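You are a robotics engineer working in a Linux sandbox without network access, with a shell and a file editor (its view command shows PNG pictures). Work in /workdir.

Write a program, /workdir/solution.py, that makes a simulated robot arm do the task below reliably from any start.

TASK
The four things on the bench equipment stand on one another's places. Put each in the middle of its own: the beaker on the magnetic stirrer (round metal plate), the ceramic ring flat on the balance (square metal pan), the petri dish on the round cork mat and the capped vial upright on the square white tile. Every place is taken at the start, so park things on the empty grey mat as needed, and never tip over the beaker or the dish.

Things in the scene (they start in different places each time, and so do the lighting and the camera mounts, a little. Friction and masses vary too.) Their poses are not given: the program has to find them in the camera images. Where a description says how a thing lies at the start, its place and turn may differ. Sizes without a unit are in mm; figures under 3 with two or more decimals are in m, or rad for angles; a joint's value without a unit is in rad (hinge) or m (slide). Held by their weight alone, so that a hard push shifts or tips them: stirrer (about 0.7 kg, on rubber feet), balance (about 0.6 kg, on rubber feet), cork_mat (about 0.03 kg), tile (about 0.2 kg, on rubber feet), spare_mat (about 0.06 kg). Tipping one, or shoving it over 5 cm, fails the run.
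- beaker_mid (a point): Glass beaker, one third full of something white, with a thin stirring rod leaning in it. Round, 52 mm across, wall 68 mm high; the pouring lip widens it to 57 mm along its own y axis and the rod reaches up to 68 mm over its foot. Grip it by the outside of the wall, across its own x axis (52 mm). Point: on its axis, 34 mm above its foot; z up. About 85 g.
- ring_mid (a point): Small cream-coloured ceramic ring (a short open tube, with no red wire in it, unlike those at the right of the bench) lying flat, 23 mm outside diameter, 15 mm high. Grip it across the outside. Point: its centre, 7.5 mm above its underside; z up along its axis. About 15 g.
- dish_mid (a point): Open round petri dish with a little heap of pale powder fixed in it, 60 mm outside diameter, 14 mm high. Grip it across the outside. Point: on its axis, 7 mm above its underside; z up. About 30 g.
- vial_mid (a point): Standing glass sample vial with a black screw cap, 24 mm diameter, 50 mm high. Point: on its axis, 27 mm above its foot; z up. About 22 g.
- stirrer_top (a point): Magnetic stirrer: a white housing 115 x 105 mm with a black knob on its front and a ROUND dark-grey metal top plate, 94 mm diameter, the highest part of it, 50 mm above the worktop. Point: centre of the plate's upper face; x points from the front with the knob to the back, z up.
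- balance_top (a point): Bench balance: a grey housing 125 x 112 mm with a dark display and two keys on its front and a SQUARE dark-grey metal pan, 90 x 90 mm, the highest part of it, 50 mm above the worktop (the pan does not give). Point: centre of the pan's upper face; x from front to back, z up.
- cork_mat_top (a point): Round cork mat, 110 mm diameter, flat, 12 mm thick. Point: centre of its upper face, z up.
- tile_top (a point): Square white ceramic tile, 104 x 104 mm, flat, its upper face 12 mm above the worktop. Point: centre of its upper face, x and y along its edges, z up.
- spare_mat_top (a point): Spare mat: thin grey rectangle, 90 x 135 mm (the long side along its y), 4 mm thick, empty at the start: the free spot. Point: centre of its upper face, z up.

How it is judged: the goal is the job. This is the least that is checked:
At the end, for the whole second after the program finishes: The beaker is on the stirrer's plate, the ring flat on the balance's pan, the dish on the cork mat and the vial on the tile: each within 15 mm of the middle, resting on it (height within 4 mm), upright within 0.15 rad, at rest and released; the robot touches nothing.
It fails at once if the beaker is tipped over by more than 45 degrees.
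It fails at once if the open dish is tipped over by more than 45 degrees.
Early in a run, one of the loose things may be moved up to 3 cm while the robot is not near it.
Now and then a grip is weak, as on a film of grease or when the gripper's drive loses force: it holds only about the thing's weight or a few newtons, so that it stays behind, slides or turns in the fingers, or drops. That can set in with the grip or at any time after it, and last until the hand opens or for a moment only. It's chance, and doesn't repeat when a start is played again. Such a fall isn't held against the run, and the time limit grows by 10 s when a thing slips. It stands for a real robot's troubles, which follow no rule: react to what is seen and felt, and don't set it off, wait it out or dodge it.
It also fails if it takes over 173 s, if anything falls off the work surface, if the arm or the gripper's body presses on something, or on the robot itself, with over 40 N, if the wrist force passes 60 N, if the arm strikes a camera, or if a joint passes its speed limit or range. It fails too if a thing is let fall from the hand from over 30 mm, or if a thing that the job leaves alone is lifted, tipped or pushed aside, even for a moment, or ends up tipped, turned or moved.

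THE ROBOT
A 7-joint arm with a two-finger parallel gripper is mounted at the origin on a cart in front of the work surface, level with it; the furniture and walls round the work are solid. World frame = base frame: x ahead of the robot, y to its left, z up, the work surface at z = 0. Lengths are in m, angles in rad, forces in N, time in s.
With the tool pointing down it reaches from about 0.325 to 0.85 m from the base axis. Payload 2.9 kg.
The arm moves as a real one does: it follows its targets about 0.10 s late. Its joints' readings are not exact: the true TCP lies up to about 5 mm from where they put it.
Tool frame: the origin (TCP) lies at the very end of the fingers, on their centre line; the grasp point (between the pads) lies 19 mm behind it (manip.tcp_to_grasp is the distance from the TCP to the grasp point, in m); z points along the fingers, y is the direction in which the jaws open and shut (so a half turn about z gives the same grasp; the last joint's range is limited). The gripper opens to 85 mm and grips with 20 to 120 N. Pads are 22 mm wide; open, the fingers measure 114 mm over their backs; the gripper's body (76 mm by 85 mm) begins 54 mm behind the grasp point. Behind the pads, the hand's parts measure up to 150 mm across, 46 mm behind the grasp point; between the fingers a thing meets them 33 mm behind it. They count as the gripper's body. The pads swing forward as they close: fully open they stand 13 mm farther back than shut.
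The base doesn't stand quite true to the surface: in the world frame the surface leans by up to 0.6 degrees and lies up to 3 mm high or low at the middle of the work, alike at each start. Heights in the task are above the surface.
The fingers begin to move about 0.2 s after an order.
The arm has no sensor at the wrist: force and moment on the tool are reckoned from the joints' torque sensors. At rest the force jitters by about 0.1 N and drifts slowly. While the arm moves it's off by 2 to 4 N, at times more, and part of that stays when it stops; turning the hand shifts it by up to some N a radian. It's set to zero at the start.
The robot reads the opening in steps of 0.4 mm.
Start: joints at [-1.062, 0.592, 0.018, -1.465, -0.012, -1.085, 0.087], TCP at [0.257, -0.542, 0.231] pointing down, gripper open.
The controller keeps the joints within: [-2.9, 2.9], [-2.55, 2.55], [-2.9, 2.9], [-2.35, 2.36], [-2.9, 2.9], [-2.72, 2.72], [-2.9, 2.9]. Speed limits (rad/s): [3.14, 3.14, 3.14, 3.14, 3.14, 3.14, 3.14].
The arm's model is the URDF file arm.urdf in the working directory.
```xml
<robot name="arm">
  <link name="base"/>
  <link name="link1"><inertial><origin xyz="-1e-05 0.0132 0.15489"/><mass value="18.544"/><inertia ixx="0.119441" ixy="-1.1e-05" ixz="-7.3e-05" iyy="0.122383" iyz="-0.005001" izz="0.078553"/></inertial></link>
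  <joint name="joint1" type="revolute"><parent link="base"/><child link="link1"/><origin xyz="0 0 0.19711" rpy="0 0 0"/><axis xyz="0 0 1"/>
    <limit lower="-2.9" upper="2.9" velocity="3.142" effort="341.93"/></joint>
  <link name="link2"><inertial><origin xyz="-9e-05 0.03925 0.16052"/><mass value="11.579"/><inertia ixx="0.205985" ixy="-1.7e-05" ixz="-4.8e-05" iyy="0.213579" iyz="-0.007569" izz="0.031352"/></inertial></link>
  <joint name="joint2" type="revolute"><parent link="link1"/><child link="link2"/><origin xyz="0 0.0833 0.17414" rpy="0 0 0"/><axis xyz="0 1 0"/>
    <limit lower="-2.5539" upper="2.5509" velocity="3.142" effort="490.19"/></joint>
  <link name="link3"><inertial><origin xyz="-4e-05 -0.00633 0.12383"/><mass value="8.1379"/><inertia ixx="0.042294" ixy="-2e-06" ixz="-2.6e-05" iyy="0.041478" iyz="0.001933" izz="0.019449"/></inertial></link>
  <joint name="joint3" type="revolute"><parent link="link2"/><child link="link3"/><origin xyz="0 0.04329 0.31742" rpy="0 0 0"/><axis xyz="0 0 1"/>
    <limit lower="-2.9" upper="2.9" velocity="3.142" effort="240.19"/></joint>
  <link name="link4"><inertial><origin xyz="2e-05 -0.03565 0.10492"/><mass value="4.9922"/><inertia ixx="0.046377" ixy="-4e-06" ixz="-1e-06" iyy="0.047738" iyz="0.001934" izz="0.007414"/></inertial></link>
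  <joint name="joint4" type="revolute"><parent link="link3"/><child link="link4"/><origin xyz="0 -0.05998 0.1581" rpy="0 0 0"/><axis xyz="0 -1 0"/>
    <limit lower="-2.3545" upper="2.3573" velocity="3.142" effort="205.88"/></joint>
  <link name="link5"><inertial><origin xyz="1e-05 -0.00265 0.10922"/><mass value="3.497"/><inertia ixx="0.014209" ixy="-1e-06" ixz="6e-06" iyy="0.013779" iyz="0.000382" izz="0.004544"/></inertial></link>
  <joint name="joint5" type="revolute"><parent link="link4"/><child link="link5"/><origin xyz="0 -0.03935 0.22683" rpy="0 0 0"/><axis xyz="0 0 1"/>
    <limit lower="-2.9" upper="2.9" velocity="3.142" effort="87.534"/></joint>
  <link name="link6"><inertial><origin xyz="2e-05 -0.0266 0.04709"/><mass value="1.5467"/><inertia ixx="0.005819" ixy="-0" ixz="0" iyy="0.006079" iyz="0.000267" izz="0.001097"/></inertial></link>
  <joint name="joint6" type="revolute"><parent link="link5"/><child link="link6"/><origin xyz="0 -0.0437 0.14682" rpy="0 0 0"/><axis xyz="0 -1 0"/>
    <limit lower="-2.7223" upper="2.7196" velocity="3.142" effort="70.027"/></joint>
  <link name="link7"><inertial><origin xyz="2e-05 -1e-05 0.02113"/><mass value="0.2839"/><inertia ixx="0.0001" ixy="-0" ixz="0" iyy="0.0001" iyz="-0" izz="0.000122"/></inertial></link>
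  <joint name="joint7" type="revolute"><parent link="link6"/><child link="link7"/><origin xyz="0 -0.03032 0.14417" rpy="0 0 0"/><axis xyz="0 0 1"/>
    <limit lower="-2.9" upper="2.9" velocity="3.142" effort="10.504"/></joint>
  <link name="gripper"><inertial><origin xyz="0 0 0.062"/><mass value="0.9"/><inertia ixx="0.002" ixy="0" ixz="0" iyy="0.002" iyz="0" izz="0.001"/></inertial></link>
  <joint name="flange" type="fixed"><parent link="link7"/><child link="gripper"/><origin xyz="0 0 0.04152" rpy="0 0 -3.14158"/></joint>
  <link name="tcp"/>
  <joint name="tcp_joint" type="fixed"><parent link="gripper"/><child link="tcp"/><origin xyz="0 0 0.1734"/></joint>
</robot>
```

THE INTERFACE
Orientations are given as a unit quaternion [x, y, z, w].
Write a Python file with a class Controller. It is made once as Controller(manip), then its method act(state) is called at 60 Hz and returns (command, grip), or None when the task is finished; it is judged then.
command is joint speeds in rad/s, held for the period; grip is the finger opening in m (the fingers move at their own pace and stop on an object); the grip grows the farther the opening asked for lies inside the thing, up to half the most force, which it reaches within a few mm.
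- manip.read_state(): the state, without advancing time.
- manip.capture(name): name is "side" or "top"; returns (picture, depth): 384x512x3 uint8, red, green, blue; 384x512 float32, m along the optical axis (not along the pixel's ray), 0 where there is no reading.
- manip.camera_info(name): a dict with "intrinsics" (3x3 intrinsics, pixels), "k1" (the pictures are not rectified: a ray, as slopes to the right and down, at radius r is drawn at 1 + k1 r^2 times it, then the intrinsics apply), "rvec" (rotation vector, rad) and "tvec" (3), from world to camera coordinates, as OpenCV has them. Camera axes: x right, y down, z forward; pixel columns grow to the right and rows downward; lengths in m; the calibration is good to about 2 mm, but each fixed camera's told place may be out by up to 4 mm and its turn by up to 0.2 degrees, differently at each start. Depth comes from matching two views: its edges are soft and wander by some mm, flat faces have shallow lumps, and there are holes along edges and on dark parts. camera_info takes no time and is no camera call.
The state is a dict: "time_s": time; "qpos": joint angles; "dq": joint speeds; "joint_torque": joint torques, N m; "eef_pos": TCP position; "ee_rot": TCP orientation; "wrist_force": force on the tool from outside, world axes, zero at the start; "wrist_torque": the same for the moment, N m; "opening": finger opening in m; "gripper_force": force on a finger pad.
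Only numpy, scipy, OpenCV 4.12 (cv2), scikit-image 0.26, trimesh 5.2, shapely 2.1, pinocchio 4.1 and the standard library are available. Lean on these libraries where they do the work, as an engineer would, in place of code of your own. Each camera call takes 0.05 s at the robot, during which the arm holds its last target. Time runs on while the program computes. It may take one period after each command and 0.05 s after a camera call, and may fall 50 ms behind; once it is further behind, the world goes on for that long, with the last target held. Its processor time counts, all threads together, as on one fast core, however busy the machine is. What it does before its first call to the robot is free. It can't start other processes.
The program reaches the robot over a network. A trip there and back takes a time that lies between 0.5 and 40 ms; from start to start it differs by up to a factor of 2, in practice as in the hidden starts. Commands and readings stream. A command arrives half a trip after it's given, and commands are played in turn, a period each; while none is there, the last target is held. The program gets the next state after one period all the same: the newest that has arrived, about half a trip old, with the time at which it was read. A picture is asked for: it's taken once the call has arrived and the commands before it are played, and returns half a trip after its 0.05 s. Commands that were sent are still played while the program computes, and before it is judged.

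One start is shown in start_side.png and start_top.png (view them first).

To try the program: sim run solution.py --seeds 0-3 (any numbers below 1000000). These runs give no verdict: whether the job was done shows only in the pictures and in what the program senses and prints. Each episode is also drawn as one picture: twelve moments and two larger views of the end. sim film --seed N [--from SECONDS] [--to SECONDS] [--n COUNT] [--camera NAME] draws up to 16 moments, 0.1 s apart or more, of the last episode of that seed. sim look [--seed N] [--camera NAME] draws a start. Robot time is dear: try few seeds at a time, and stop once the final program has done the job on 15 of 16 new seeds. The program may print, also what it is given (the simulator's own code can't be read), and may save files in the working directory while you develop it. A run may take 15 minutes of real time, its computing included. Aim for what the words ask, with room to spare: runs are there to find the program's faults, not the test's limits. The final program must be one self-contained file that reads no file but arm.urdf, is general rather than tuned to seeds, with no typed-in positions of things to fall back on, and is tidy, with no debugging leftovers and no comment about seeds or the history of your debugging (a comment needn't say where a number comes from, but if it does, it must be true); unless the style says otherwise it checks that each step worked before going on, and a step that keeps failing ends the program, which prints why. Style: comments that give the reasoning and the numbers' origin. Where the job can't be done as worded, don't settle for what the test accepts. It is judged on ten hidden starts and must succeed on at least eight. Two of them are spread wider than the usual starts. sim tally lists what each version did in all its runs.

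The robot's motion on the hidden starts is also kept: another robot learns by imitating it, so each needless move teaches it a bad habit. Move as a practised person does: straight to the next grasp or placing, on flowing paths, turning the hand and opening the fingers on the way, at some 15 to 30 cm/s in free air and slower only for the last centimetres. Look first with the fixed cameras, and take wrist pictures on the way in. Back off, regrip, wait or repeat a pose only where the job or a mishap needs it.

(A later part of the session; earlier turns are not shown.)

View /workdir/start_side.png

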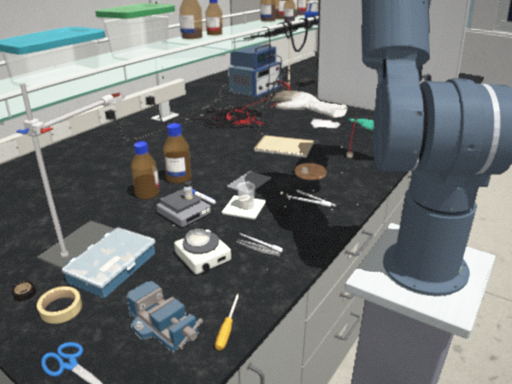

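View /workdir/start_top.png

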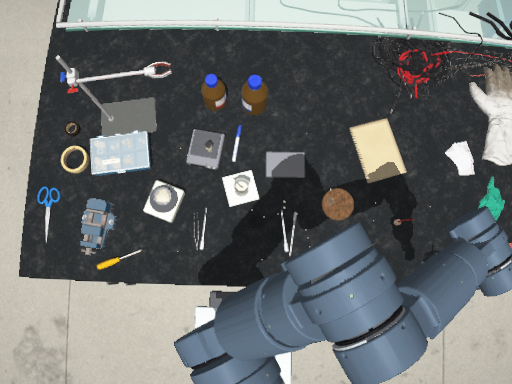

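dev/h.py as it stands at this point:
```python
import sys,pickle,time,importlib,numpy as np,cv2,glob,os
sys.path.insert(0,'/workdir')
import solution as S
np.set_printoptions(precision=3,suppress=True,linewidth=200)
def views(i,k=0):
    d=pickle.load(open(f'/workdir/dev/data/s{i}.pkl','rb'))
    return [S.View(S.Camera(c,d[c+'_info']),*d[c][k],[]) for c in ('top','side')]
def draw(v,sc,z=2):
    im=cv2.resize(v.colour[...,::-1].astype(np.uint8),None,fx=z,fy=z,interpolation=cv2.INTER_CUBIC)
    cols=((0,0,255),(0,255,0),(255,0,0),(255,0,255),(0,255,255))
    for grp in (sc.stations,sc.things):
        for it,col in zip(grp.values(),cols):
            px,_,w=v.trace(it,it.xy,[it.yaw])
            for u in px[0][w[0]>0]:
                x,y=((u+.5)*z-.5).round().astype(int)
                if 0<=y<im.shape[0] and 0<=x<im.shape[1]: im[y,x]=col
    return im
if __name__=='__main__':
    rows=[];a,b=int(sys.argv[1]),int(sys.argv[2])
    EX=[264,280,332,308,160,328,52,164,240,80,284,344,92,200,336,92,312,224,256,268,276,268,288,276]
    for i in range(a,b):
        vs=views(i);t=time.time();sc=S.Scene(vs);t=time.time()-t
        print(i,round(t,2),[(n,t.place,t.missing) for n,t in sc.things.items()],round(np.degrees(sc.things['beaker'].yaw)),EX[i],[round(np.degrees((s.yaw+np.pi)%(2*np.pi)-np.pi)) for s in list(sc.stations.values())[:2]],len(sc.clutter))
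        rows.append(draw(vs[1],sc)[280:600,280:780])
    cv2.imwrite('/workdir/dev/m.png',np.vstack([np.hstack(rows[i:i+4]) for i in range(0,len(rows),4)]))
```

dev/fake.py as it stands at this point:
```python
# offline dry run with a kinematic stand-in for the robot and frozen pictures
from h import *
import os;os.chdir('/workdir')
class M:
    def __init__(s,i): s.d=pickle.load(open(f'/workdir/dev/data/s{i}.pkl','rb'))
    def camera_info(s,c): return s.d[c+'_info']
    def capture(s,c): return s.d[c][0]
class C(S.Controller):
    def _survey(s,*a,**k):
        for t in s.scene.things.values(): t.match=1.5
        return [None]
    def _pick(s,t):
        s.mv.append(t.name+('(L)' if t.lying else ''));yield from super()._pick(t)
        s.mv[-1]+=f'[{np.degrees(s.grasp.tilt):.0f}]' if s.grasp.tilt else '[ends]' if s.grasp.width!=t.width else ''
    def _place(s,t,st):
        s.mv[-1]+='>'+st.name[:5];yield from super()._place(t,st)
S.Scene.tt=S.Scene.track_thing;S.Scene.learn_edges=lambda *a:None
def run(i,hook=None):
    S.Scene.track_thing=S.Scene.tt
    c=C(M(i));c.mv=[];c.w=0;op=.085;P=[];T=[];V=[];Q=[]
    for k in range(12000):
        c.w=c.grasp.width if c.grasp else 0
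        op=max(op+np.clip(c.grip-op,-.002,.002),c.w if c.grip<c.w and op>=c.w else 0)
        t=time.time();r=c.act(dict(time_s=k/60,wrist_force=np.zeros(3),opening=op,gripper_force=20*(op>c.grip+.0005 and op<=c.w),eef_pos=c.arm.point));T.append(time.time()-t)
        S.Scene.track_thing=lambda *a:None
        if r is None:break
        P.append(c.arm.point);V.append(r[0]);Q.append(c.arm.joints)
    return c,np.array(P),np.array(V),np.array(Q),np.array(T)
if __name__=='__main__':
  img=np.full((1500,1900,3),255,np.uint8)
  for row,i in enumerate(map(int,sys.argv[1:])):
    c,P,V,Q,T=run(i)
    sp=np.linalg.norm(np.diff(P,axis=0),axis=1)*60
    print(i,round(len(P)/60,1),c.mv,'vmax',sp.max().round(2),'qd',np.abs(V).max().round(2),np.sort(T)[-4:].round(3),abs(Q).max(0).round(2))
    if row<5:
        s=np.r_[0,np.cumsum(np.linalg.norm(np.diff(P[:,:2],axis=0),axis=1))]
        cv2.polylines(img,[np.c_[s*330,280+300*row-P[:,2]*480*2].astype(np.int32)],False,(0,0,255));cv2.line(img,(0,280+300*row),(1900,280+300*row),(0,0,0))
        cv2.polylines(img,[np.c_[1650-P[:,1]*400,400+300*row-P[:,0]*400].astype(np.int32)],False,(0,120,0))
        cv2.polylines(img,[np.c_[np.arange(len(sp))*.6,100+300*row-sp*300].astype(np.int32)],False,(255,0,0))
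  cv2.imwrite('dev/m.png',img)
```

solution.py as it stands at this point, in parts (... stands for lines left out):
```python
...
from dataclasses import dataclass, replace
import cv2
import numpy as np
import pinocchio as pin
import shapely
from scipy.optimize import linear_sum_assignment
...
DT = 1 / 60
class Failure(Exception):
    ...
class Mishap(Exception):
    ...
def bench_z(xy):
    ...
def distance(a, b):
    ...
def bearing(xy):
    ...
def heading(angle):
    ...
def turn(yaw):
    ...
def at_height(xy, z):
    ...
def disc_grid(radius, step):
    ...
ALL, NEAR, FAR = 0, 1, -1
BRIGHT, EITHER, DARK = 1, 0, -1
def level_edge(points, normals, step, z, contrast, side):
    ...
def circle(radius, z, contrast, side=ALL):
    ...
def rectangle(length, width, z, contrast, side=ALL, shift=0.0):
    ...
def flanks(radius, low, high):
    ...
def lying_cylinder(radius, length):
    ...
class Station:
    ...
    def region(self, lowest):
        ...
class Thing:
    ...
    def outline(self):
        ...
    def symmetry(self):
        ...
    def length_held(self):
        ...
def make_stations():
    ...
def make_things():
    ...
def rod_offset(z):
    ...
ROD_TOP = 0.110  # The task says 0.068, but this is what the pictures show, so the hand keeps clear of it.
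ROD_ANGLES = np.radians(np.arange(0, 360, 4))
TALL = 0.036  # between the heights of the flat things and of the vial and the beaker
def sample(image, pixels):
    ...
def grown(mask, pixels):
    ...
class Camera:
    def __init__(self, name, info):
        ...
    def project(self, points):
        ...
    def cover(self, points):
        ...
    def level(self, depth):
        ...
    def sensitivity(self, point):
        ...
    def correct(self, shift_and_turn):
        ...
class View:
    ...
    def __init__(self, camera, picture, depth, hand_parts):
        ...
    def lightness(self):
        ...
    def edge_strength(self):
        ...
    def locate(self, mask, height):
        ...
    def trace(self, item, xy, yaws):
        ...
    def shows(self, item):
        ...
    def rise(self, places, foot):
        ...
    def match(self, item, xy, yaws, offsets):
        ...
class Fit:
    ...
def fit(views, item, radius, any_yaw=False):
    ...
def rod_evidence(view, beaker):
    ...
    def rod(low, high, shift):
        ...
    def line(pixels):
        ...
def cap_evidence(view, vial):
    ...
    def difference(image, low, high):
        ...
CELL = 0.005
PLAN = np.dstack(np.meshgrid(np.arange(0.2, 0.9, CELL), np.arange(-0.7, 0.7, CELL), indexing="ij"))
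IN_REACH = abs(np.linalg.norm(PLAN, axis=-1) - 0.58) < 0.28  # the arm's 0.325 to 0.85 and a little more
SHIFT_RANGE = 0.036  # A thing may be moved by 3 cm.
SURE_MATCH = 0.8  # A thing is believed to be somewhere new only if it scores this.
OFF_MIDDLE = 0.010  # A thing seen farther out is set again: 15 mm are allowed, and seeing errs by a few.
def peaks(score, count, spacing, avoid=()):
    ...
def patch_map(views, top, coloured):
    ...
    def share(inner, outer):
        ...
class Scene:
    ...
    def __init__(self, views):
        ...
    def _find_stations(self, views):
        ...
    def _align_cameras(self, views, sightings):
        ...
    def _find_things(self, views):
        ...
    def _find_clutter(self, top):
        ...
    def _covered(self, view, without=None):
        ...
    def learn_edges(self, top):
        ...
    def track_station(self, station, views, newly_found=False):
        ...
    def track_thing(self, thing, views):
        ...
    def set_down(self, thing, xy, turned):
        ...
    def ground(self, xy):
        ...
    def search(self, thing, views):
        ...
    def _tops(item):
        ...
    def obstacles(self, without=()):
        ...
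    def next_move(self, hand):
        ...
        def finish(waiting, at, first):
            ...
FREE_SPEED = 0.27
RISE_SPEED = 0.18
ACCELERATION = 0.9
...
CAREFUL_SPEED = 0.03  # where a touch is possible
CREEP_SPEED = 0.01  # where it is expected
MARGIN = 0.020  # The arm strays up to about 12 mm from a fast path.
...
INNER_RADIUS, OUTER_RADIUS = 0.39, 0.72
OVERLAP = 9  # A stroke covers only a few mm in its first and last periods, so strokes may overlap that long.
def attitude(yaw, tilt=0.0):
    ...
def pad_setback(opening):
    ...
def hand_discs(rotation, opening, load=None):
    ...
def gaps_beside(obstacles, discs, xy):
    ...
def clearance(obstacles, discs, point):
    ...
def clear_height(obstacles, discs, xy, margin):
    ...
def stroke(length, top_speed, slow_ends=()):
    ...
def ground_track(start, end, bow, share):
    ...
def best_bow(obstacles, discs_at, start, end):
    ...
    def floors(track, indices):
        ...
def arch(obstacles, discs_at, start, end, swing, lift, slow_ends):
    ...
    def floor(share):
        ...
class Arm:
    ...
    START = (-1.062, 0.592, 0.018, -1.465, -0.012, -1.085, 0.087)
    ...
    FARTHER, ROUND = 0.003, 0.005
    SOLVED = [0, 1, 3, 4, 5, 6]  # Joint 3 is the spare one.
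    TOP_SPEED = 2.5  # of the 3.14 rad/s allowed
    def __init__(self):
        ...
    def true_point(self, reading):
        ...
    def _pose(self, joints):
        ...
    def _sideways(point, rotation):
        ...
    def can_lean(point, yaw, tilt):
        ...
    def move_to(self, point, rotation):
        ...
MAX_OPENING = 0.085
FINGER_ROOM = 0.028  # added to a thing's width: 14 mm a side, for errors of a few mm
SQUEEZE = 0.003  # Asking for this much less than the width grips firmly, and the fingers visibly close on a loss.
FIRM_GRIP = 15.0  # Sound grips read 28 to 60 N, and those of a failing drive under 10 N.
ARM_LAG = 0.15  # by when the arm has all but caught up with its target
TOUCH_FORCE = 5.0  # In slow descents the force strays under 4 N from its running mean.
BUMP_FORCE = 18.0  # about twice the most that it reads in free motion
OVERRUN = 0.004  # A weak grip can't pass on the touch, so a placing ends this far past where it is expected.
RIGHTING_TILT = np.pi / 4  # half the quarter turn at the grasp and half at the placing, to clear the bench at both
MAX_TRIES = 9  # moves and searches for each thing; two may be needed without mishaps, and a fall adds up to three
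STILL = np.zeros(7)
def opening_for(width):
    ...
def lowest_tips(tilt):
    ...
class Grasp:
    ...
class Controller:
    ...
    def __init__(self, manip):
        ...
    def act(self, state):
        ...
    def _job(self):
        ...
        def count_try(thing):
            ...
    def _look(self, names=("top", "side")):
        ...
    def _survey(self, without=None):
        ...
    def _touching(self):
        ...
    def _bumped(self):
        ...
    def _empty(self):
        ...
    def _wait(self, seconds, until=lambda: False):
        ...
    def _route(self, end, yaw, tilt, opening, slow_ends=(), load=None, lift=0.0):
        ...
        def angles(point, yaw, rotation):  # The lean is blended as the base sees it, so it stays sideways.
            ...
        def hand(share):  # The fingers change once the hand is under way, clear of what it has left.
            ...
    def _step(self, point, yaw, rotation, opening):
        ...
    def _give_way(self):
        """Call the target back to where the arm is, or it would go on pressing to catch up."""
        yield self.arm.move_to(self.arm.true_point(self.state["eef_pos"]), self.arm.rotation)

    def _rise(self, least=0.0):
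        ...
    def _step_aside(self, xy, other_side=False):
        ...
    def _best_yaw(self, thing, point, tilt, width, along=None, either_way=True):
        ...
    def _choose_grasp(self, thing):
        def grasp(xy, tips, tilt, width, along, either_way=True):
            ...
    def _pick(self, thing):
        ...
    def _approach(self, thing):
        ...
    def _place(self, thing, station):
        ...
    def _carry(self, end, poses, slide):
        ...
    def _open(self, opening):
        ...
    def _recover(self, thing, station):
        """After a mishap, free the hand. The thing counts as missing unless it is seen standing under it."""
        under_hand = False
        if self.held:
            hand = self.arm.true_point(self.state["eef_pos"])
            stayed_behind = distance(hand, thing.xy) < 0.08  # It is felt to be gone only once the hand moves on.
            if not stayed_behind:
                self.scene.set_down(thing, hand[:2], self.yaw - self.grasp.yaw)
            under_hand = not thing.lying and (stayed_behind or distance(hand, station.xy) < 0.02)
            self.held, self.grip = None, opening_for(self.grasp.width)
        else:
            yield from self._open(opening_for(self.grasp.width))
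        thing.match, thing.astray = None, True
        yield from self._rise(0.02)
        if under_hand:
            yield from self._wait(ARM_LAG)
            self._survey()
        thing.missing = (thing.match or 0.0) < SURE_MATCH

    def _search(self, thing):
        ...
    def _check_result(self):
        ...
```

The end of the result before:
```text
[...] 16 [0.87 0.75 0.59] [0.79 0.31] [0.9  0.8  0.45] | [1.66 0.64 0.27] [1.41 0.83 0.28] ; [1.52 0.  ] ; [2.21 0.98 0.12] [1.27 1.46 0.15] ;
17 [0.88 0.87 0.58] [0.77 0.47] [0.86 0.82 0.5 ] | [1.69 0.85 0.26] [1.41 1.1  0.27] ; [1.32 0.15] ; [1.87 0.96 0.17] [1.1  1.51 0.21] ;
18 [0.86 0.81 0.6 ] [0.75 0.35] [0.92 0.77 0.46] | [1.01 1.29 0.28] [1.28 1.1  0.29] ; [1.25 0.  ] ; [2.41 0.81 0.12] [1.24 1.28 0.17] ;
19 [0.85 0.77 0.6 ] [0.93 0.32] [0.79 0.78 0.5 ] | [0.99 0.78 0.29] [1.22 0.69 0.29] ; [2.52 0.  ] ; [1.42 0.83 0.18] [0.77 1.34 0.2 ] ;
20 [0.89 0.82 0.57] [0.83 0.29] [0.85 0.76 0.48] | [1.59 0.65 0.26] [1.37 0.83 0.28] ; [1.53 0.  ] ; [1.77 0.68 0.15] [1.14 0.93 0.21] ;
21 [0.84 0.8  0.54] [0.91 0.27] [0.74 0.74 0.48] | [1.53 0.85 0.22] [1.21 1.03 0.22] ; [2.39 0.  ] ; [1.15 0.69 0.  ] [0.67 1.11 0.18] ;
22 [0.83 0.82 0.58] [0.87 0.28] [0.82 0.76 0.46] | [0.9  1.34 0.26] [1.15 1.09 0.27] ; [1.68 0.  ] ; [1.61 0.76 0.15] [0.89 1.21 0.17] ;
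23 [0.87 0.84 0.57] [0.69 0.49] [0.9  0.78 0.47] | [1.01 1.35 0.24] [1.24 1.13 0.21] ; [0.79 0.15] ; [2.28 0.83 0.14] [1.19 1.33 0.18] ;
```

```bash
cd /workdir; awk 'length>120{print FILENAME": "FNR": "length}' solution.py; python3 -m pyflakes solution.py 2>&1 | head; sed -n 480,720p solution.py
```

```bash
cd /workdir; sed -n 720,1010p solution.py
```

```text
        self.stations, self.things = make_stations(), make_things()
        self.rod = np.zeros(len(ROD_ANGLES))
        self._align_cameras(views, self._find_stations(views))
        for station in self.stations.values():
            self.track_station(station, views, newly_found=True)
        self._find_things(views)
        self.clutter = self._find_clutter(views[0])
        self.fixed_edges = np.full(views[0].tone.shape, np.nan)
        self.learn_edges(views[0])

    def _find_stations(self, views):
        """Patches tell the kind of station and outlines tell which. Returns each camera's own fit of each."""
        groups = (  # names, height, and a test on the ratio of red to blue and on the lightness
            (("stirrer", "balance"), 0.045, lambda ratio, light: ratio > 0.74),
            (("cork mat",), 0.010, lambda ratio, light: (ratio > 1.28) & (light > 1.0)),
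            (("tile", "spare mat"), 0.008, lambda ratio, light: (ratio < 1.25) & (light > 1.35)))
        sightings = {}
        for names, top, coloured in groups:
            taken = [self.stations[name].xy for name in sightings]
            spots = peaks(patch_map(views, top, coloured), len(names) + 1, 0.095, taken)
            fits, scores = {}, np.zeros((len(names), len(spots)))
            for i, j in np.ndindex(scores.shape):
                station, (xy, patch) = self.stations[names[i]], spots[j]
                guess = replace(station, xy=xy)
                fits[i, j] = [fit([view], guess, 0.028, any_yaw=True) if patch > 0.4 and view.shows(guess) else None
                              for view in views]
                # True patches score 0.6 to 0.9 and clutter up to 0.6. This has to outweigh the outline,
                # since a station in the arm's shadow has weaker edges than clutter in the light.
                scores[i, j] = patch ** 3 * np.mean([found.score for found in fits[i, j] if found] or [0])
            for i, j in zip(*linear_sum_assignment(-scores)):
                if scores[i, j] < 0.1:
                    raise Failure(f"the {names[i]} can't be seen")
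                sightings[names[i]] = fits[i, j]
                best = fits[i, j][0] or fits[i, j][1]
                self.stations[names[i]].xy, self.stations[names[i]].yaw = best.xy, best.yaw
        return sightings

    def _align_cameras(self, views, sightings):
        """Correct both cameras' told poses by the least that makes them agree on the stations."""
        top, side = (view.camera for view in views)
        spread = np.tile([0.0018] * 3 + [0.0016] * 3, 2)  # per axis, for errors of up to 4 mm and 0.2 degrees
        noise = 0.0015  # of the difference between two fits
        rows, gaps = [], []
        for name, (from_top, from_side) in sightings.items():
            if from_top and from_side:
                point = np.r_[from_top.xy, self.stations[name].top]
                rows.append(np.c_[-top.sensitivity(point), side.sensitivity(point)] * spread / noise)
                gaps.append((from_top.xy - from_side.xy) / noise)
        if not rows:
            return
        rows, gaps, trust = np.array(rows), np.array(gaps), np.ones(len(rows))
        for _ in range(5):  # Reweighting mutes a fit that went astray.
            a, b = (rows * trust[:, None, None]).reshape(-1, 12), (gaps * trust[:, None]).ravel()
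            errors = np.linalg.solve(a.T @ a + np.eye(12), a.T @ b)
            trust = 1 / np.sqrt(1 + ((rows @ errors - gaps) ** 2).sum(-1) / 4)
        top.correct((errors * spread)[:6])
        side.correct((errors * spread)[6:])

    def _find_things(self, views):
        """Try every thing on every place and take the best one-to-one assignment."""
        things = list(self.things.values())
        places = [self.stations[thing.goal] for thing in things]
        fits, scores = {}, np.zeros((len(things), len(places)))
        for j, place in enumerate(places):
            clear = [view for view in views if view.shows(place)] or views
            for i, thing in enumerate(things):
                found = fits[i, j] = fit(clear, replace(thing, xy=place.xy, foot=place.top), 0.048)
                rise = np.mean([view.rise(found.xy[None], place.top) for view in clear])
                scores[i, j] = found.score + 0.5 * ((rise > 0.02) == (thing.height > TALL))
        for i, j in zip(*linear_sum_assignment(-scores)):
            things[i].xy, things[i].foot, things[i].place = fits[i, j].xy, places[j].top, places[j].name
            self.track_thing(things[i], views)

    def _find_clutter(self, top):
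        """Tops of everything else.

        Depth misses pens and tweezers, but they are bright, and the red wires that stand in the other rings.
        The heights given to these were judged from the side camera's pictures.
        """
        free = ~grown(top.robot, 4)
        raised = free & (top.height > 0.02)
        bright = free & ~raised & (top.lightness().max(-1) > 2.5)
        red = free & ~raised & (top.colour[..., 0] > 1.5 * top.colour[..., 1] + 5)
        high = np.c_[top.locate(raised, top.height[raised]), top.height[raised]][::3]
        thin = np.vstack([at_height(top.locate(bright, 0.005)[::2], 0.012), at_height(top.locate(red, 0.02), 0.15)])
        for station in self.stations.values():
            high = high[np.linalg.norm(high[:, :2] - station.xy, axis=1) > 0.10]
            thin = thin[~shapely.contains_xy(station.region(0).buffer(0.015), *thin[:, :2].T)]
        points = np.vstack([high, thin])
        return points[np.hypot(*points[:, :2].T) < 0.95]

    def _covered(self, view, without=None):
        """Mask of the pixels that show things."""
        mask = np.zeros_like(view.robot)
        for thing in self.things.values():
            if thing is not without and not thing.missing:
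                tops = self._tops(thing)
                mask |= view.camera.cover(np.vstack([tops, at_height(tops[:, :2], thing.foot)]))
        return mask

    def learn_edges(self, top):
        """Note the edges of what was hidden until now, so that clutter is never taken for a lost thing."""
        unveiled = np.isnan(self.fixed_edges) & ~grown(top.robot | self._covered(top), 3)
        self.fixed_edges[unveiled] = cv2.dilate(top.edge_strength(), None)[unveiled]

    def track_station(self, station, views, newly_found=False):
        """Update a station from the best view of it. A side view overrules a top view only if it has moved."""
        view = next((view for view in views if view.shows(station)), None)
        if view is None:
            return
        here, found = fit([view], station, 0.0), fit([view], station, 0.016 if newly_found else SHIFT_RANGE)
        moved = newly_found or found.score > max(1.2, 1.25 * here.score)
        if moved or view.from_above or not station.seen_from_above:
            best = found if moved else here
            station.xy, station.yaw, station.seen_from_above = best.xy, best.yaw, view.from_above

    def track_thing(self, thing, views):
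        """The same for a thing, from all views that show it."""
        views = [view for view in views if view.shows(thing)]
        if not views:
            return
        here, found = fit(views, thing, 0.0), fit(views, thing, SHIFT_RANGE)
        # Shadows and corners can match fairly well, so a move also needs a poor match at the old spot.
        moved = here.score < 1.25 and found.score > max(SURE_MATCH, 1.3 * here.score)
        best = found if moved else here
        thing.match, thing.missing = best.score, best.score < 0.2  # The faintest true matches score over 0.3.
        if thing.missing:
            return
        if moved or views[0].from_above or not thing.seen_from_above:
            thing.xy, thing.yaw, thing.seen_from_above = best.xy, best.yaw, views[0].from_above
        if thing.name == "beaker":
            self.rod = self.rod * (0.2 if moved else 1.0) + sum(rod_evidence(view, thing) for view in views)
            thing.yaw = float(ROD_ANGLES[self.rod.argmax()])

    def set_down(self, thing, xy, turned):
        """Note that the hand has left a thing at xy, turned by some angle."""
        thing.xy, thing.yaw = xy.copy(), thing.yaw + turned
        thing.foot, thing.place = self.ground(xy)
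        thing.match, thing.seen_from_above, thing.astray = None, False, False
        if thing.name == "beaker":
            self.rod = np.roll(self.rod, round(turned / ROD_ANGLES[1]))

    def ground(self, xy):
        """The height of what a thing at xy would stand on, and the station that is part of, if any."""
        for station in self.stations.values():
            for height in (station.top, float(station.outline[0, 2])):  # its face, then its housing
                if shapely.contains_xy(station.region(height), *xy):
                    return height, station.name
        return 0.0, None

    def search(self, thing, views):
        """Look for a lost thing, upright or lying, wherever there are new edges. Returns whether it was found."""
        top = views[0]
        new = (top.edge_strength() > 1.5 * np.nan_to_num(self.fixed_edges)) & ~self._covered(top, without=thing)
        news = cv2.GaussianBlur(np.minimum(top.edge_strength(), 2) * new, (0, 0), 150 * thing.width)
        news = sample(news, top.camera.project(at_height(PLAN, 0.02)))
        best, best_score = None, 0.6
        for xy, _ in peaks(news * (np.linalg.norm(PLAN - thing.xy, axis=-1) < 0.35), 8, 0.025):
            for foot in {self.ground(xy + offset)[0] for offset in disc_grid(0.02, 0.02)}:
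                for lying in {False, thing.lying_length > 0}:
                    guess = replace(thing, xy=xy, yaw=0.0, foot=foot, lying=lying)
                    clear = [top] + [view for view in views[1:] if view.shows(guess)]
                    found = fit(clear, guess, 0.6 * thing.width, any_yaw=lying)
                    pixels, _, weights = top.trace(guess, found.xy, [found.yaw])
                    newness = min(1.0, 2 * (weights * sample(new.astype(np.float32), pixels)).sum())
                    # A ring looks much the same either way up, but it seldom lands on its side.
                    score = found.score * newness * (0.85 if lying else 1.0)
                    if score > best_score and self.ground(found.xy)[0] == foot:
                        best, best_score = replace(guess, xy=found.xy, yaw=found.yaw), score
        if best is None:
            return False
        thing.xy, thing.yaw, thing.lying = best.xy, best.yaw, best.lying
        thing.foot, thing.place = self.ground(thing.xy)
        thing.match, thing.missing, thing.seen_from_above, thing.astray = best_score, False, True, True
        if thing.name == "vial" and thing.lying and cap_evidence(top, thing) < 0:
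            thing.yaw += np.pi
        if thing.name == "beaker":
            self.rod = sum(rod_evidence(view, thing) for view in views)
            thing.yaw = float(ROD_ANGLES[self.rod.argmax()])
        return True

    @staticmethod
    def _tops(item):
        """Points on the upper side of a station or a thing."""
        if isinstance(item, Station):
            local = np.vstack([item.outline[:, :3], at_height(disc_grid(0.04, 0.013), item.top)])
        elif item.lying:
            local = at_height(disc_grid(item.height / 2, 0.008), item.width)
        else:
            local = np.vstack([circle(item.width / 2, item.height, EITHER)[:, :3], (0, 0, item.height)])
        if item.name == "beaker":
            local = np.vstack([local] + [(rod_offset(z), 0, z) for z in (0.09, ROD_TOP)])
        return local @ turn(item.yaw).T + np.r_[item.xy, item.foot]

    def obstacles(self, without=()):
        """Rows of x, y and height; each stands for a column from the bench up."""
        items = (*self.stations.values(), *self.things.values())
        return np.vstack([self.clutter] + [self._tops(item) for item in items if item not in without])

    def next_move(self, hand):
        """The first move, as (thing, station), of the shortest way to finish; None if all is in place."""
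        def finish(waiting, at, first):
            taken = {name: place for name, (place, _) in waiting.items()}
            moves = [(name, self.things[name].goal) for name in waiting
                     if all(place != self.things[name].goal for other, place in taken.items() if other != name)]
            if not moves and "spare mat" not in taken.values():
                moves = [(name, "spare mat") for name in waiting]
            best = (np.inf if waiting else 0.0, None)
            for name, place in moves:
                thing, source, target = self.things[name], waiting[name][1], self.stations[place].xy
                rest = {other: spot for other, spot in waiting.items() if other != name}
                if place != thing.goal:
                    rest[name] = (place, target)
                cost = distance(at, source) + distance(source, target) + thing.risk + finish(rest, target, False)[0]
                cost += first and not thing.seen_from_above  # Rather begin with one that both cameras saw.
                if cost < best[0]:
                    best = (cost, (thing, self.stations[place]))
            return best

        cost, move = finish({thing.name: (thing.place, thing.xy) for thing in self.things.values()
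                             if thing.lying or distance(thing.xy, self.stations[thing.goal].xy) > OFF_MIDDLE},
                            hand, True)
        if cost == np.inf:
            raise Failure("no place is free")
        return move


# ------------------------------------------------------------------------------------------------ paths
FREE_SPEED = 0.27
RISE_SPEED = 0.18
ACCELERATION = 0.9
# Contact is stiff and the arm stops late: a touch costs about 10 N for each cm/s, against a limit of 60 N.
CAREFUL_SPEED = 0.03  # where a touch is possible
CREEP_SPEED = 0.01  # where it is expected
MARGIN = 0.020  # The arm strays up to about 12 mm from a fast path.
# Paths keep between these distances from the base. Near the bench the elbow folds to its limit at about
# 0.36, and from about 0.8 the wrist would meet raised equipment, which the pictures can't tell from the arm.
INNER_RADIUS, OUTER_RADIUS = 0.39, 0.72
OVERLAP = 9  # A stroke covers only a few mm in its first and last periods, so strokes may overlap that long.
```

```text

def attitude(yaw, tilt=0.0):
    """The hand pointing down, with the wrist tilted towards the hand's x axis."""
    return pin.rpy.rpyToMatrix(np.pi, float(tilt), float(yaw))


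def pad_setback(opening):
    """How far the fingertips stand behind the TCP: an arc through the task's 13 mm and a touch at 70 mm open."""
    return np.sqrt(0.057 ** 2 - 0.006 ** 2) - np.sqrt(0.057 ** 2 - (opening / 2 - 0.006) ** 2)


def hand_discs(rotation, opening, load=None):
    """The underside of the hand as level discs: rows of x, y and height from the TCP, and radius.

    load is the radius of a held thing and how far it hangs below the TCP.
    """
    half = opening / 2
    pairs = [(half + 0.007, 0.012, 0.012), (half + 0.012, 0.050, 0.014), (max(half + 0.014, 0.046), 0.065, 0.020)]
    middle = [(0, 0.012, 0.012), (0, 0.115, 0.045), (0, 0.16, 0.045), (0, 0.22, 0.04), (0, 0.28, 0.04), (0, 0.36, 0.07)]
    aside, back, radius = np.array(middle + pairs + [(-y, b, r) for y, b, r in pairs]).T
    centres = np.c_[0 * aside, aside, -back] @ rotation.T
    discs = np.c_[centres[:, :2], centres[:, 2] - radius, radius]
    return np.vstack([discs, (0, 0, -load[1], load[0])]) if load else discs


def gaps_beside(obstacles, discs, xy):
    """The heights of the obstacles near the hand, and their level distances from each disc."""
    near = obstacles[np.hypot(*(obstacles[:, :2] - xy).T) < (np.hypot(*discs[:, :2].T) + discs[:, 3]).max() + 0.04]
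    gaps = np.linalg.norm(near[:, None, :2] - xy - discs[:, :2], axis=-1) - discs[:, 3]
    return near[:, 2:] + bench_z(xy), gaps


def clearance(obstacles, discs, point):
    """The room round the hand at a point; negative for an overlap."""
    tops, gaps = gaps_beside(obstacles, discs, point[:2])
    above = point[2] + discs[:, 2] - tops
    return np.where(above > 0, np.hypot(np.maximum(gaps, 0), above), gaps).min(initial=1.0)


def clear_height(obstacles, discs, xy, margin):
    """The lowest height of the TCP over xy that keeps the hand a margin away from everything."""
    tops, gaps = gaps_beside(obstacles, discs, xy)
    needed = tops - discs[:, 2] + np.sqrt(margin ** 2 - np.clip(gaps, 0, margin) ** 2)
    return needed[gaps < margin].max(initial=bench_z(xy) + margin - discs[:, 2].min())


def stroke(length, top_speed, slow_ends=()):
    """The distance covered after each period of a smooth straight move.

    slow_ends holds pairs of a speed and the length of the last stretch that keeps to it. The speed eases
    off towards these in proportion to the distance left, because the arm overshoots a harder stop.
    """
    steps, speed, left = [0.0], 0.0, length
    while left > 1e-5:
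        speed = min([top_speed, speed + ACCELERATION * DT, np.sqrt(2 * ACCELERATION * left)]
                    + [slow + 4.5 * max(left - stretch, 0) for slow, stretch in slow_ends])
        steps.append(min(speed * DT, left))
        left -= steps[-1]
    window = np.hanning(13)[1:-1]
    return np.cumsum(np.convolve(steps, window / window.sum()))


def ground_track(start, end, bow, share):
    """The point a share of the way along a parabola whose middle lies bow to the left of the straight line."""
    share, left = np.asarray(share)[..., None], heading(bearing(end - start) + np.pi / 2)
    return start[:2] + share * (end - start)[:2] + 4 * share * (1 - share) * bow * left


def best_bow(obstacles, discs_at, start, end):
    """The bow and the length of the track: straight, unless going round something is shorter than climbing it."""
    def floors(track, indices):
        return [clear_height(obstacles, discs[k], track[k], MARGIN) for k in indices]

    straight = distance(start, end)
    shares = np.linspace(0, 1, int(straight / 0.03) + 2)
    discs = [discs_at(share) for share in shares]
    lowest = max(start[2], end[2], *floors((start[:2], end[:2]), (0, -1)))
    radii = (np.hypot(*start[:2]), np.hypot(*end[:2]))
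    best = (np.inf, 0.0, straight)
    for bow in sorted(np.linspace(-0.24, 0.24, 9) * straight, key=abs):
        track = ground_track(start, end, bow, shares)
        length, radius = np.linalg.norm(np.diff(track, axis=0), axis=1).sum(), np.hypot(*track.T)
        trespass = max(min(INNER_RADIUS, *radii) - radius.min(), radius.max() - max(OUTER_RADIUS, *radii), 0)
        cost = length + 0.3 * abs(bow) + 20 * trespass
        if cost < best[0]:
            climb = max(lowest, *floors(track, range(len(track)))) - lowest
            best = min(best, (cost + 1.5 * climb, bow, length))
    return best[1:]


def arch(obstacles, discs_at, start, end, swing, lift, slow_ends):
    """A path made of three strokes, up, across and down, overlapped as far as the obstacles allow.

    It stays as low as it can, so that a thing that slips doesn't fall far, but begins with a straight lift.
    discs_at gives the hand's discs for a share of the way across, on which the hand also turns by the angle
    swing. Returns the points, the share at each, and the index at which the hand comes down between things.
    """
    def floor(share):
        return clear_height(obstacles, discs_at(share), ground_track(start, end, bow, share), MARGIN)

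    bow, length = best_bow(obstacles, discs_at, start, end)
    length = max(length, 0.2 * swing, 1e-3)  # This keeps turns under 1.4 rad/s.
    across = stroke(length, FREE_SPEED) / length
    checks = np.arange(OVERLAP, max(len(across) - OVERLAP, OVERLAP + 1), 3)
    floors = np.array([floor(share) for share in (0, *across[checks], 1)])
    if lift:
        floors[0] = max(floors[0], start[2] + lift)
    checks = np.r_[OVERLAP, checks, len(across) - OVERLAP]
    cruise = max(start[2], end[2], floors.max() + 0.008)
    up, down = stroke(cruise - start[2], RISE_SPEED), stroke(cruise - end[2], RISE_SPEED, slow_ends)
    across_from = max((np.searchsorted(up, floors - start[2]) - checks).max(), 0)
    down_to = np.searchsorted(down, cruise - floors)
    down_from = max((across_from + checks - down_to).max(), len(up) - 2 * OVERLAP, 0)
    ticks = np.arange(max(len(up), across_from + len(across), down_from + len(down)))
    rise, share, fall = (part[np.clip(ticks - first, 0, len(part) - 1)]
                         for part, first in ((up, 0), (across, across_from), (down, down_from)))
    return at_height(ground_track(start, end, bow, share), start[2] + rise - fall), share, down_from + down_to[-1]


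class Arm:
    """Keeps the joints' targets, of which the commanded speeds are the changes."""

    # The controller's targets begin at the task's start joints. The first readings sag 8 mm below them.
    START = (-1.062, 0.592, 0.018, -1.465, -0.012, -1.085, 0.087)
    # Averaged over ten starts, things set down were seen this much farther out and round than the readings said.
    FARTHER, ROUND = 0.003, 0.005
    SOLVED = [0, 1, 3, 4, 5, 6]  # Joint 3 is the spare one.
    TOP_SPEED = 2.5  # of the 3.14 rad/s allowed

    def __init__(self):
        self.model = pin.buildModelFromUrdf("arm.urdf")
        self.data = self.model.createData()
        self.tcp = self.model.getFrameId("tcp")
        self.joints = np.array(self.START)
        reading, self.rotation = self._pose(self.joints)
        self.point = self.true_point(reading)

    def true_point(self, reading):
        return turn(self.ROUND) @ (reading + self.FARTHER * np.r_[heading(bearing(reading)), 0])

    def _pose(self, joints):
        pin.framesForwardKinematics(self.model, self.data, joints)
        return self.data.oMf[self.tcp].translation.copy(), self.data.oMf[self.tcp].rotation.copy()

    @staticmethod
    def _sideways(point, rotation):
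        return rotation[:2, 2] @ heading(bearing(point) + np.pi / 2)

    @staticmethod
    def can_lean(point, yaw, tilt):
        """Whether the joints allow a tilted hand; the limits come from sweeping the arm's model.

        A wrist leaning in would straighten joint 6, and one leaning out runs out of reach or of joint 7.
        """
        outwards = np.sign(tilt) * np.cos(yaw - bearing(point))
        return -0.25 <= outwards <= min(0.6, (0.78 - np.hypot(*point[:2])) / 0.26)

    def move_to(self, point, rotation):
        """The joint speeds that take the target to a nearby pose in one period."""
        joints = self.joints.copy()
        # The elbow stays up, but swings with a hand that leans sideways, which keeps joint 7 in its range.
        joints[2] += self._sideways(point, rotation) - self._sideways(self.point, self.rotation)
        for _ in range(3):
            reading, turned = self._pose(joints)
            error = np.r_[point - self.true_point(reading), pin.log3(rotation @ turned.T)]
            jacobian = pin.computeFrameJacobian(self.model, self.data, joints, self.tcp,
                                                pin.LOCAL_WORLD_ALIGNED)[:, self.SOLVED]
            joints[self.SOLVED] += jacobian.T @ np.linalg.solve(jacobian @ jacobian.T + 1e-5 * np.eye(6), error)
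        joints = np.clip(joints, self.model.lowerPositionLimit + 0.03, self.model.upperPositionLimit - 0.03)
        step = (joints - self.joints) / max(1.0, abs(joints - self.joints).max() / (self.TOP_SPEED * DT))
        if np.linalg.norm(point - self.true_point(self._pose(self.joints + step)[0])) > 0.01:
            raise Failure("the arm can't reach there")
        self.joints, self.point, self.rotation = self.joints + step, np.array(point), rotation
        return step / DT


# ------------------------------------------------------------------------------------------------ the job
MAX_OPENING = 0.085
FINGER_ROOM = 0.028  # added to a thing's width: 14 mm a side, for errors of a few mm
SQUEEZE = 0.003  # Asking for this much less than the width grips firmly, and the fingers visibly close on a loss.
FIRM_GRIP = 15.0  # Sound grips read 28 to 60 N, and those of a failing drive under 10 N.
ARM_LAG = 0.15  # by when the arm has all but caught up with its target
TOUCH_FORCE = 5.0  # In slow descents the force strays under 4 N from its running mean.
BUMP_FORCE = 18.0  # about twice the most that it reads in free motion
OVERRUN = 0.004  # A weak grip can't pass on the touch, so a placing ends this far past where it is expected.
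RIGHTING_TILT = np.pi / 4  # half the quarter turn at the grasp and half at the placing, to clear the bench at both
MAX_TRIES = 9  # moves and searches for each thing; two may be needed without mishaps, and a fall adds up to three
STILL = np.zeros(7)


def opening_for(width):
    return min(width + FINGER_ROOM, MAX_OPENING)


def lowest_tips(tilt):
    """How near the ground the fingertips' middle may go. A corner of the tilted, 22 mm wide pads is lower."""
    return 0.003 + 0.011 * abs(np.sin(tilt))


@dataclass
class Grasp:
    point: np.ndarray
    tilt: float
    width: float  # of the thing, between the pads
    yaw: float
    room: float  # between the open hand and anything else


class Controller:
    """The steps are generators that yield the joint speeds for one period at a time."""

    def __init__(self, manip):
        self.manip = manip
        self.arm = Arm()
        self.cameras = [Camera(name, manip.camera_info(name)) for name in ("top", "side")]
        self.yaw = bearing(self.arm.rotation[:, 0])
        self.grip = MAX_OPENING
        self.state = self.scene = self.grasp = self.held = None
        self.departure = 0.0  # when the present route began
        self.usual_force = 0.0  # running mean of the upward force
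        self.script = self._job()

    def act(self, state):
        self.state = state
        self.usual_force += 0.06 * (state["wrist_force"][2] - self.usual_force)  # follows the drift within 0.3 s
        try:
            return next(self.script), self.grip
        except StopIteration:
            return None
        except Failure as reason:
            print(f"Giving up: {reason}.")
            return None

    def _job(self):
        self.scene = Scene(self._look())
        things = self.scene.things.values()
        tries = {thing: 0 for thing in things}

        def count_try(thing):
            tries[thing] += 1
            if tries[thing] > MAX_TRIES:
                raise Failure(f"the {thing.name} is still not in place after {MAX_TRIES} tries")

        while True:
            for thing in things:
                if thing.missing:
                    count_try(thing)
                    yield from self._search(thing)
            move = self.scene.next_move(self.arm.point)
            if move is None:
                yield from self._check_result()
                if not any(thing.missing for thing in things) and self.scene.next_move(self.arm.point) is None:
                    return
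                continue
            thing, station = move
            count_try(thing)
            try:
                yield from self._pick(thing)
                yield from self._place(thing, station)
            except Mishap as mishap:
                print(f"At {self.state['time_s']:.1f} s {mishap}.")
                yield from self._recover(thing, station)

    # -------------------------------------------------------------------------------------------- senses
    def _look(self, names=("top", "side")):
        box = np.array([(x, y, z) for x in (-1, 1) for y in (-1, 1) for z in (0, -1)], float)
        parts = [box * (0.013, 0.009, 0.05) + (0, side * (self.state["opening"] / 2 + 0.008), 0) for side in (-1, 1)]
        parts += [box * (0.03, 0.075, 0.06) - (0, 0, 0.05), box * (0.04, 0.04, 0.2) - (0, 0, 0.07)]
        hand = [part @ self.arm.rotation.T + self.arm.point for part in parts]
        return [View(camera, *self.manip.capture(camera.name), hand) for camera in self.cameras if camera.name in names]

    def _survey(self, without=None):
        """Update everything but the thing between the fingers. This also checks the last thing set down."""
        views = self._look()
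        for station in self.scene.stations.values():
            self.scene.track_station(station, views)
        for thing in self.scene.things.values():
            if thing is not without:
                self.scene.track_thing(thing, views)
        return views

    def _touching(self):
        return self.state["wrist_force"][2] - self.usual_force > TOUCH_FORCE

    def _bumped(self):
        """A large force, other than the press of a grasp or a placing that the hand is only just leaving."""
        return self.state["time_s"] > self.departure + 0.6 and np.linalg.norm(self.state["wrist_force"]) > BUMP_FORCE

    def _empty(self):
        """The fingers have reached the opening asked for. A grip that is merely weak still holds them apart."""
        return self.state["opening"] < self.grip + 0.0008 and self.state["gripper_force"] < 1.0
```

```bash
cd /workdir/dev; python3 - <<'E'
from h import *
import glob
D=[]
for f in glob.glob('keep/*.pkl')+[f'data/run{s}.pkl' for s in (24,25,26,27,28)]:
    D.append(pickle.load(open(f,'rb'))['log'][0][0]['qpos']-np.array(S.Arm.START))
np.set_printoptions(precision=4);print(np.mean(D,0),np.std(D,0),np.abs(D).max())
c=views(0)[1].camera;print([c.project(np.array([.445,-.525,z])) for z in (0.01,.12,.15)])
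v=views(0)[1];m=(v.colour[...,0]>1.5*v.colour[...,1]+5);x,y=c.project(np.array([.445,-.525,.01])).astype(int);print(np.nonzero(m[y-60:y,x-5:x+10].any(1))[0].min()+y-60)
E
```

```text
[-0.0005  0.01    0.0019 -0.0064  0.0015  0.0001  0.0002] [0.0001 0.0002 0.0001 0.0001 0.0001 0.     0.    ] 0.01017090817744204
[array([339.1967, 158.4326]), array([340.9105, 131.278 ]), array([341.3794, 123.6193])]
126
```

```bash
cd /workdir && python3 - <<'E'
s=open('solution.py').read()
def rep(a,b,n=1):
    global s
    assert s.count(a)==n,(a,s.count(a))
    s=s.replace(a,b)
rep('''        Depth misses pens and tweezers, but they are bright, and the red wires that stand in the other rings.
        The heights given to these were judged from the side camera's pictures.
''','''        Depth misses thin things, so these go by colour. Pens and tweezers are bright, and are given a pen's
        thickness. The wires that stand in the other rings are red, and 0.14 high in the side camera's pictures.
''')
rep('''    # The controller's targets begin at the task's start joints. The first readings sag 8 mm below them.
    START = (-1.062, 0.592, 0.018, -1.465, -0.012, -1.085, 0.087)
''','''    # The controller's targets begin where the arm was put before it sagged, which the first readings miss
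    # by this much (the task's start joints less the readings); that is 8 mm at the hand.
    SAG = np.array([0.0005, -0.010, -0.0019, 0.0064, -0.0015, 0.0, 0.0])
''')
rep('''    def __init__(self):
        self.model = pin''','''    def __init__(self, first_readings):
        self.model = pin''')
rep("self.joints = np.array(self.START)","self.joints = first_readings + self.SAG")
rep('''        self.arm = Arm()
        self.cameras = [Camera(name, manip.camera_info(name)) for name in ("top", "side")]
''','''        self.cameras = [Camera(name, manip.camera_info(name)) for name in ("top", "side")]
        self.arm = Arm(manip.read_state()["qpos"])
''')
rep('''        yield self.arm.move_to(self.arm.true_point(self.state["eef_pos"]), self.arm.rotation)
''','''        hand = self.arm.true_point(self.state["eef_pos"])
        steps = int(np.linalg.norm(hand - self.arm.point) / 0.01) + 1  # 1 cm a period is within the joints' speeds.
        for point in np.linspace(self.arm.point, hand, steps + 1)[1:]:
            yield self.arm.move_to(point, self.arm.rotation)
''')
rep('''                if not any(thing.missing for thing in things) and self.scene.next_move(self.arm.point) is None:
                    return
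''','''                if not any(thing.missing for thing in things) and self.scene.next_move(self.arm.point) is None:
                    return self._report()
''')
s+='''
    def _report(self):
        def result(thing):
            offset = distance(thing.xy, self.scene.stations[thing.goal].xy)
            return "out of sight" if thing.match is None else f"{1000 * offset:.0f} mm off the middle"

        print("Done: " + ", ".join(f"{name} {result(thing)}" for name, thing in self.scene.things.items()) + ".")
'''
open('solution.py','w').write(s)
E
python3 - <<'E'
import pickle,glob,numpy as np
S=np.array((-1.062, 0.592, 0.018, -1.465, -0.012, -1.085, 0.087))
for f in ['dev/data/run24.pkl','dev/data/run28.pkl']:
    L=pickle.load(open(f,'rb'))['log'];print([(round(l[0]['time_s'],3),(l[0]['qpos']-S).round(4)) for l in L[:3]])
E
cat dev/grab.py | head -30
```

```text
[(0.05, array([-0.0006,  0.0097,  0.0018, -0.0062,  0.0014,  0.0001,  0.0002])), (0.775, array([-0.0004,  0.0098,  0.0019, -0.0063,  0.0015,  0.0001,  0.0002])), (0.792, array([-0.0004,  0.0098,  0.0019, -0.0063,  0.0015,  0.0001,  0.0002]))]
[(0.05, array([-0.0006,  0.0097,  0.0018, -0.0062,  0.0014,  0.0001,  0.0002])), (0.75, array([-0.0004,  0.0098,  0.0019, -0.0063,  0.0015,  0.0001,  0.0002])), (0.767, array([-0.0004,  0.0098,  0.0019, -0.0063,  0.0015,  0.0001,  0.0002]))]
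import numpy as np, pickle, os
class Controller:
    def __init__(s, manip):
        s.m=manip
    def act(s, state):
        d={'state':state}
        for c in ('top','side'):
            d[c+'_info']=s.m.camera_info(c)
            d[c]=[s.m.capture(c) for _ in range(2)]
        name='/workdir/dev/data/g%d.pkl'%os.getpid()
        pickle.dump(d,open(name,'wb'))
        print(name)
        return None
```

```bash
cd /workdir && python3 - <<'E'
s=open('solution.py').read()
def rep(a,b,n=1):
    global s
    assert s.count(a)==n,(a,s.count(a))
    s=s.replace(a,b)
rep('''        self.arm = Arm(manip.read_state()["qpos"])
        self.yaw = bearing(self.arm.rotation[:, 0])
        self.grip = MAX_OPENING
        self.state = self.scene = self.grasp = self.held = None
''','''        self.state = self.arm = self.scene = self.grasp = self.held = None
        self.yaw = None  # of the hand, counted on through whole turns
        self.grip = MAX_OPENING
''')
rep('''        self.scene = Scene(self._look())
''','''        self.arm = Arm(self.state["qpos"])
        self.yaw = bearing(self.arm.rotation[:, 0])
        self.scene = Scene(self._look())
''')
open('solution.py','w').write(s)
s=open('dev/fake.py').read()
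s=s.replace("eef_pos=c.arm.point)","eef_pos=c.arm.point-(c.arm.true_point(c.arm.point)-c.arm.point) if c.arm else None,qpos=np.array((-1.062, 0.592, 0.018, -1.465, -0.012, -1.085, 0.087))-S.Arm.SAG)")
open('dev/fake.py','w').write(s)
E
awk 'length>120{print FNR": "length}' solution.py; cd dev; python3 fake.py 0 6 17 && cd .. && sim run solution.py --seeds 100-103
```

```text
Done: beaker 0 mm off the middle, ring 0 mm off the middle, dish 0 mm off the middle, vial 0 mm off the middle.
0 37.5 ['ring>spare', 'vial>tile', 'ring>balan', 'dish>spare', 'beaker>stirr', 'dish>cork '] vmax 0.32 qd 0.92 [0.025 0.03  0.035 0.628] [1.06 0.95 0.02 2.06 0.03 1.08 2.33]
Done: beaker 0 mm off the middle, ring 0 mm off the middle, dish 0 mm off the middle, vial 0 mm off the middle.
6 41.6 ['dish>spare', 'ring>balan', 'dish>cork ', 'beaker>spare', 'vial>tile', 'beaker>stirr'] vmax 0.32 qd 1.5 [0.025 0.028 0.029 0.643] [1.06 1.02 0.02 2.19 0.05 1.08 1.97]
Done: beaker 0 mm off the middle, ring 0 mm off the middle, dish 0 mm off the middle, vial 0 mm off the middle.
17 30.7 ['dish>spare', 'ring>balan', 'vial>tile', 'beaker>stirr', 'dish>cork '] vmax 0.32 qd 1.21 [0.019 0.023 0.027 0.685] [1.06 1.08 0.02 2.01 0.04 1.08 1.67]
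seed 100: ran (32.03 s, 0.64 s of it while the program computed)
  peaks (forces smoothed over 0.04 s; joint_speed as a share of its limit): {'wrist_N': 9.41, 'joint_speed': 0.27}
  printed:
    Done: beaker 3 mm off the middle, ring 3 mm off the middle, dish 2 mm off the middle, vial 1 mm off the middle.
seed 101: ran (36.55 s, 0.67 s of it while the program computed)
  peaks (forces smoothed over 0.04 s; joint_speed as a share of its limit): {'wrist_N': 18.75, 'joint_speed': 0.25}
  printed:
    Done: beaker 3 mm off the middle, ring 3 mm off the middle, dish 2 mm off the middle, vial 0 mm off the middle.
seed 102: ran (32.87 s, 0.67 s of it while the program computed)
  peaks (forces smoothed over 0.04 s; joint_speed as a share of its limit): {'wrist_N': 16.47, 'joint_speed': 0.27}
  printed:
    Done: beaker 5 mm off the middle, ring 4 mm off the middle, dish 1 mm off the middle, vial 1 mm off the middle.
seed 103: ran (40.86 s, 0.69 s of it while the program computed)
  peaks (forces smoothed over 0.04 s; joint_speed as a share of its limit): {'wrist_N': 11.65, 'joint_speed': 0.26}
  printed:
    Done: beaker 5 mm off the middle, ring 4 mm off the middle, dish 3 mm off the middle, vial 5 mm off the middle.
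seed 100 drawn, picture: /workdir/pics/film_54_100.png
seed 101 drawn, picture: /workdir/pics/film_54_101.png
seed 102 drawn, picture: /workdir/pics/film_54_102.png
seed 103 drawn, picture: /workdir/pics/film_54_103.png
4 run
```

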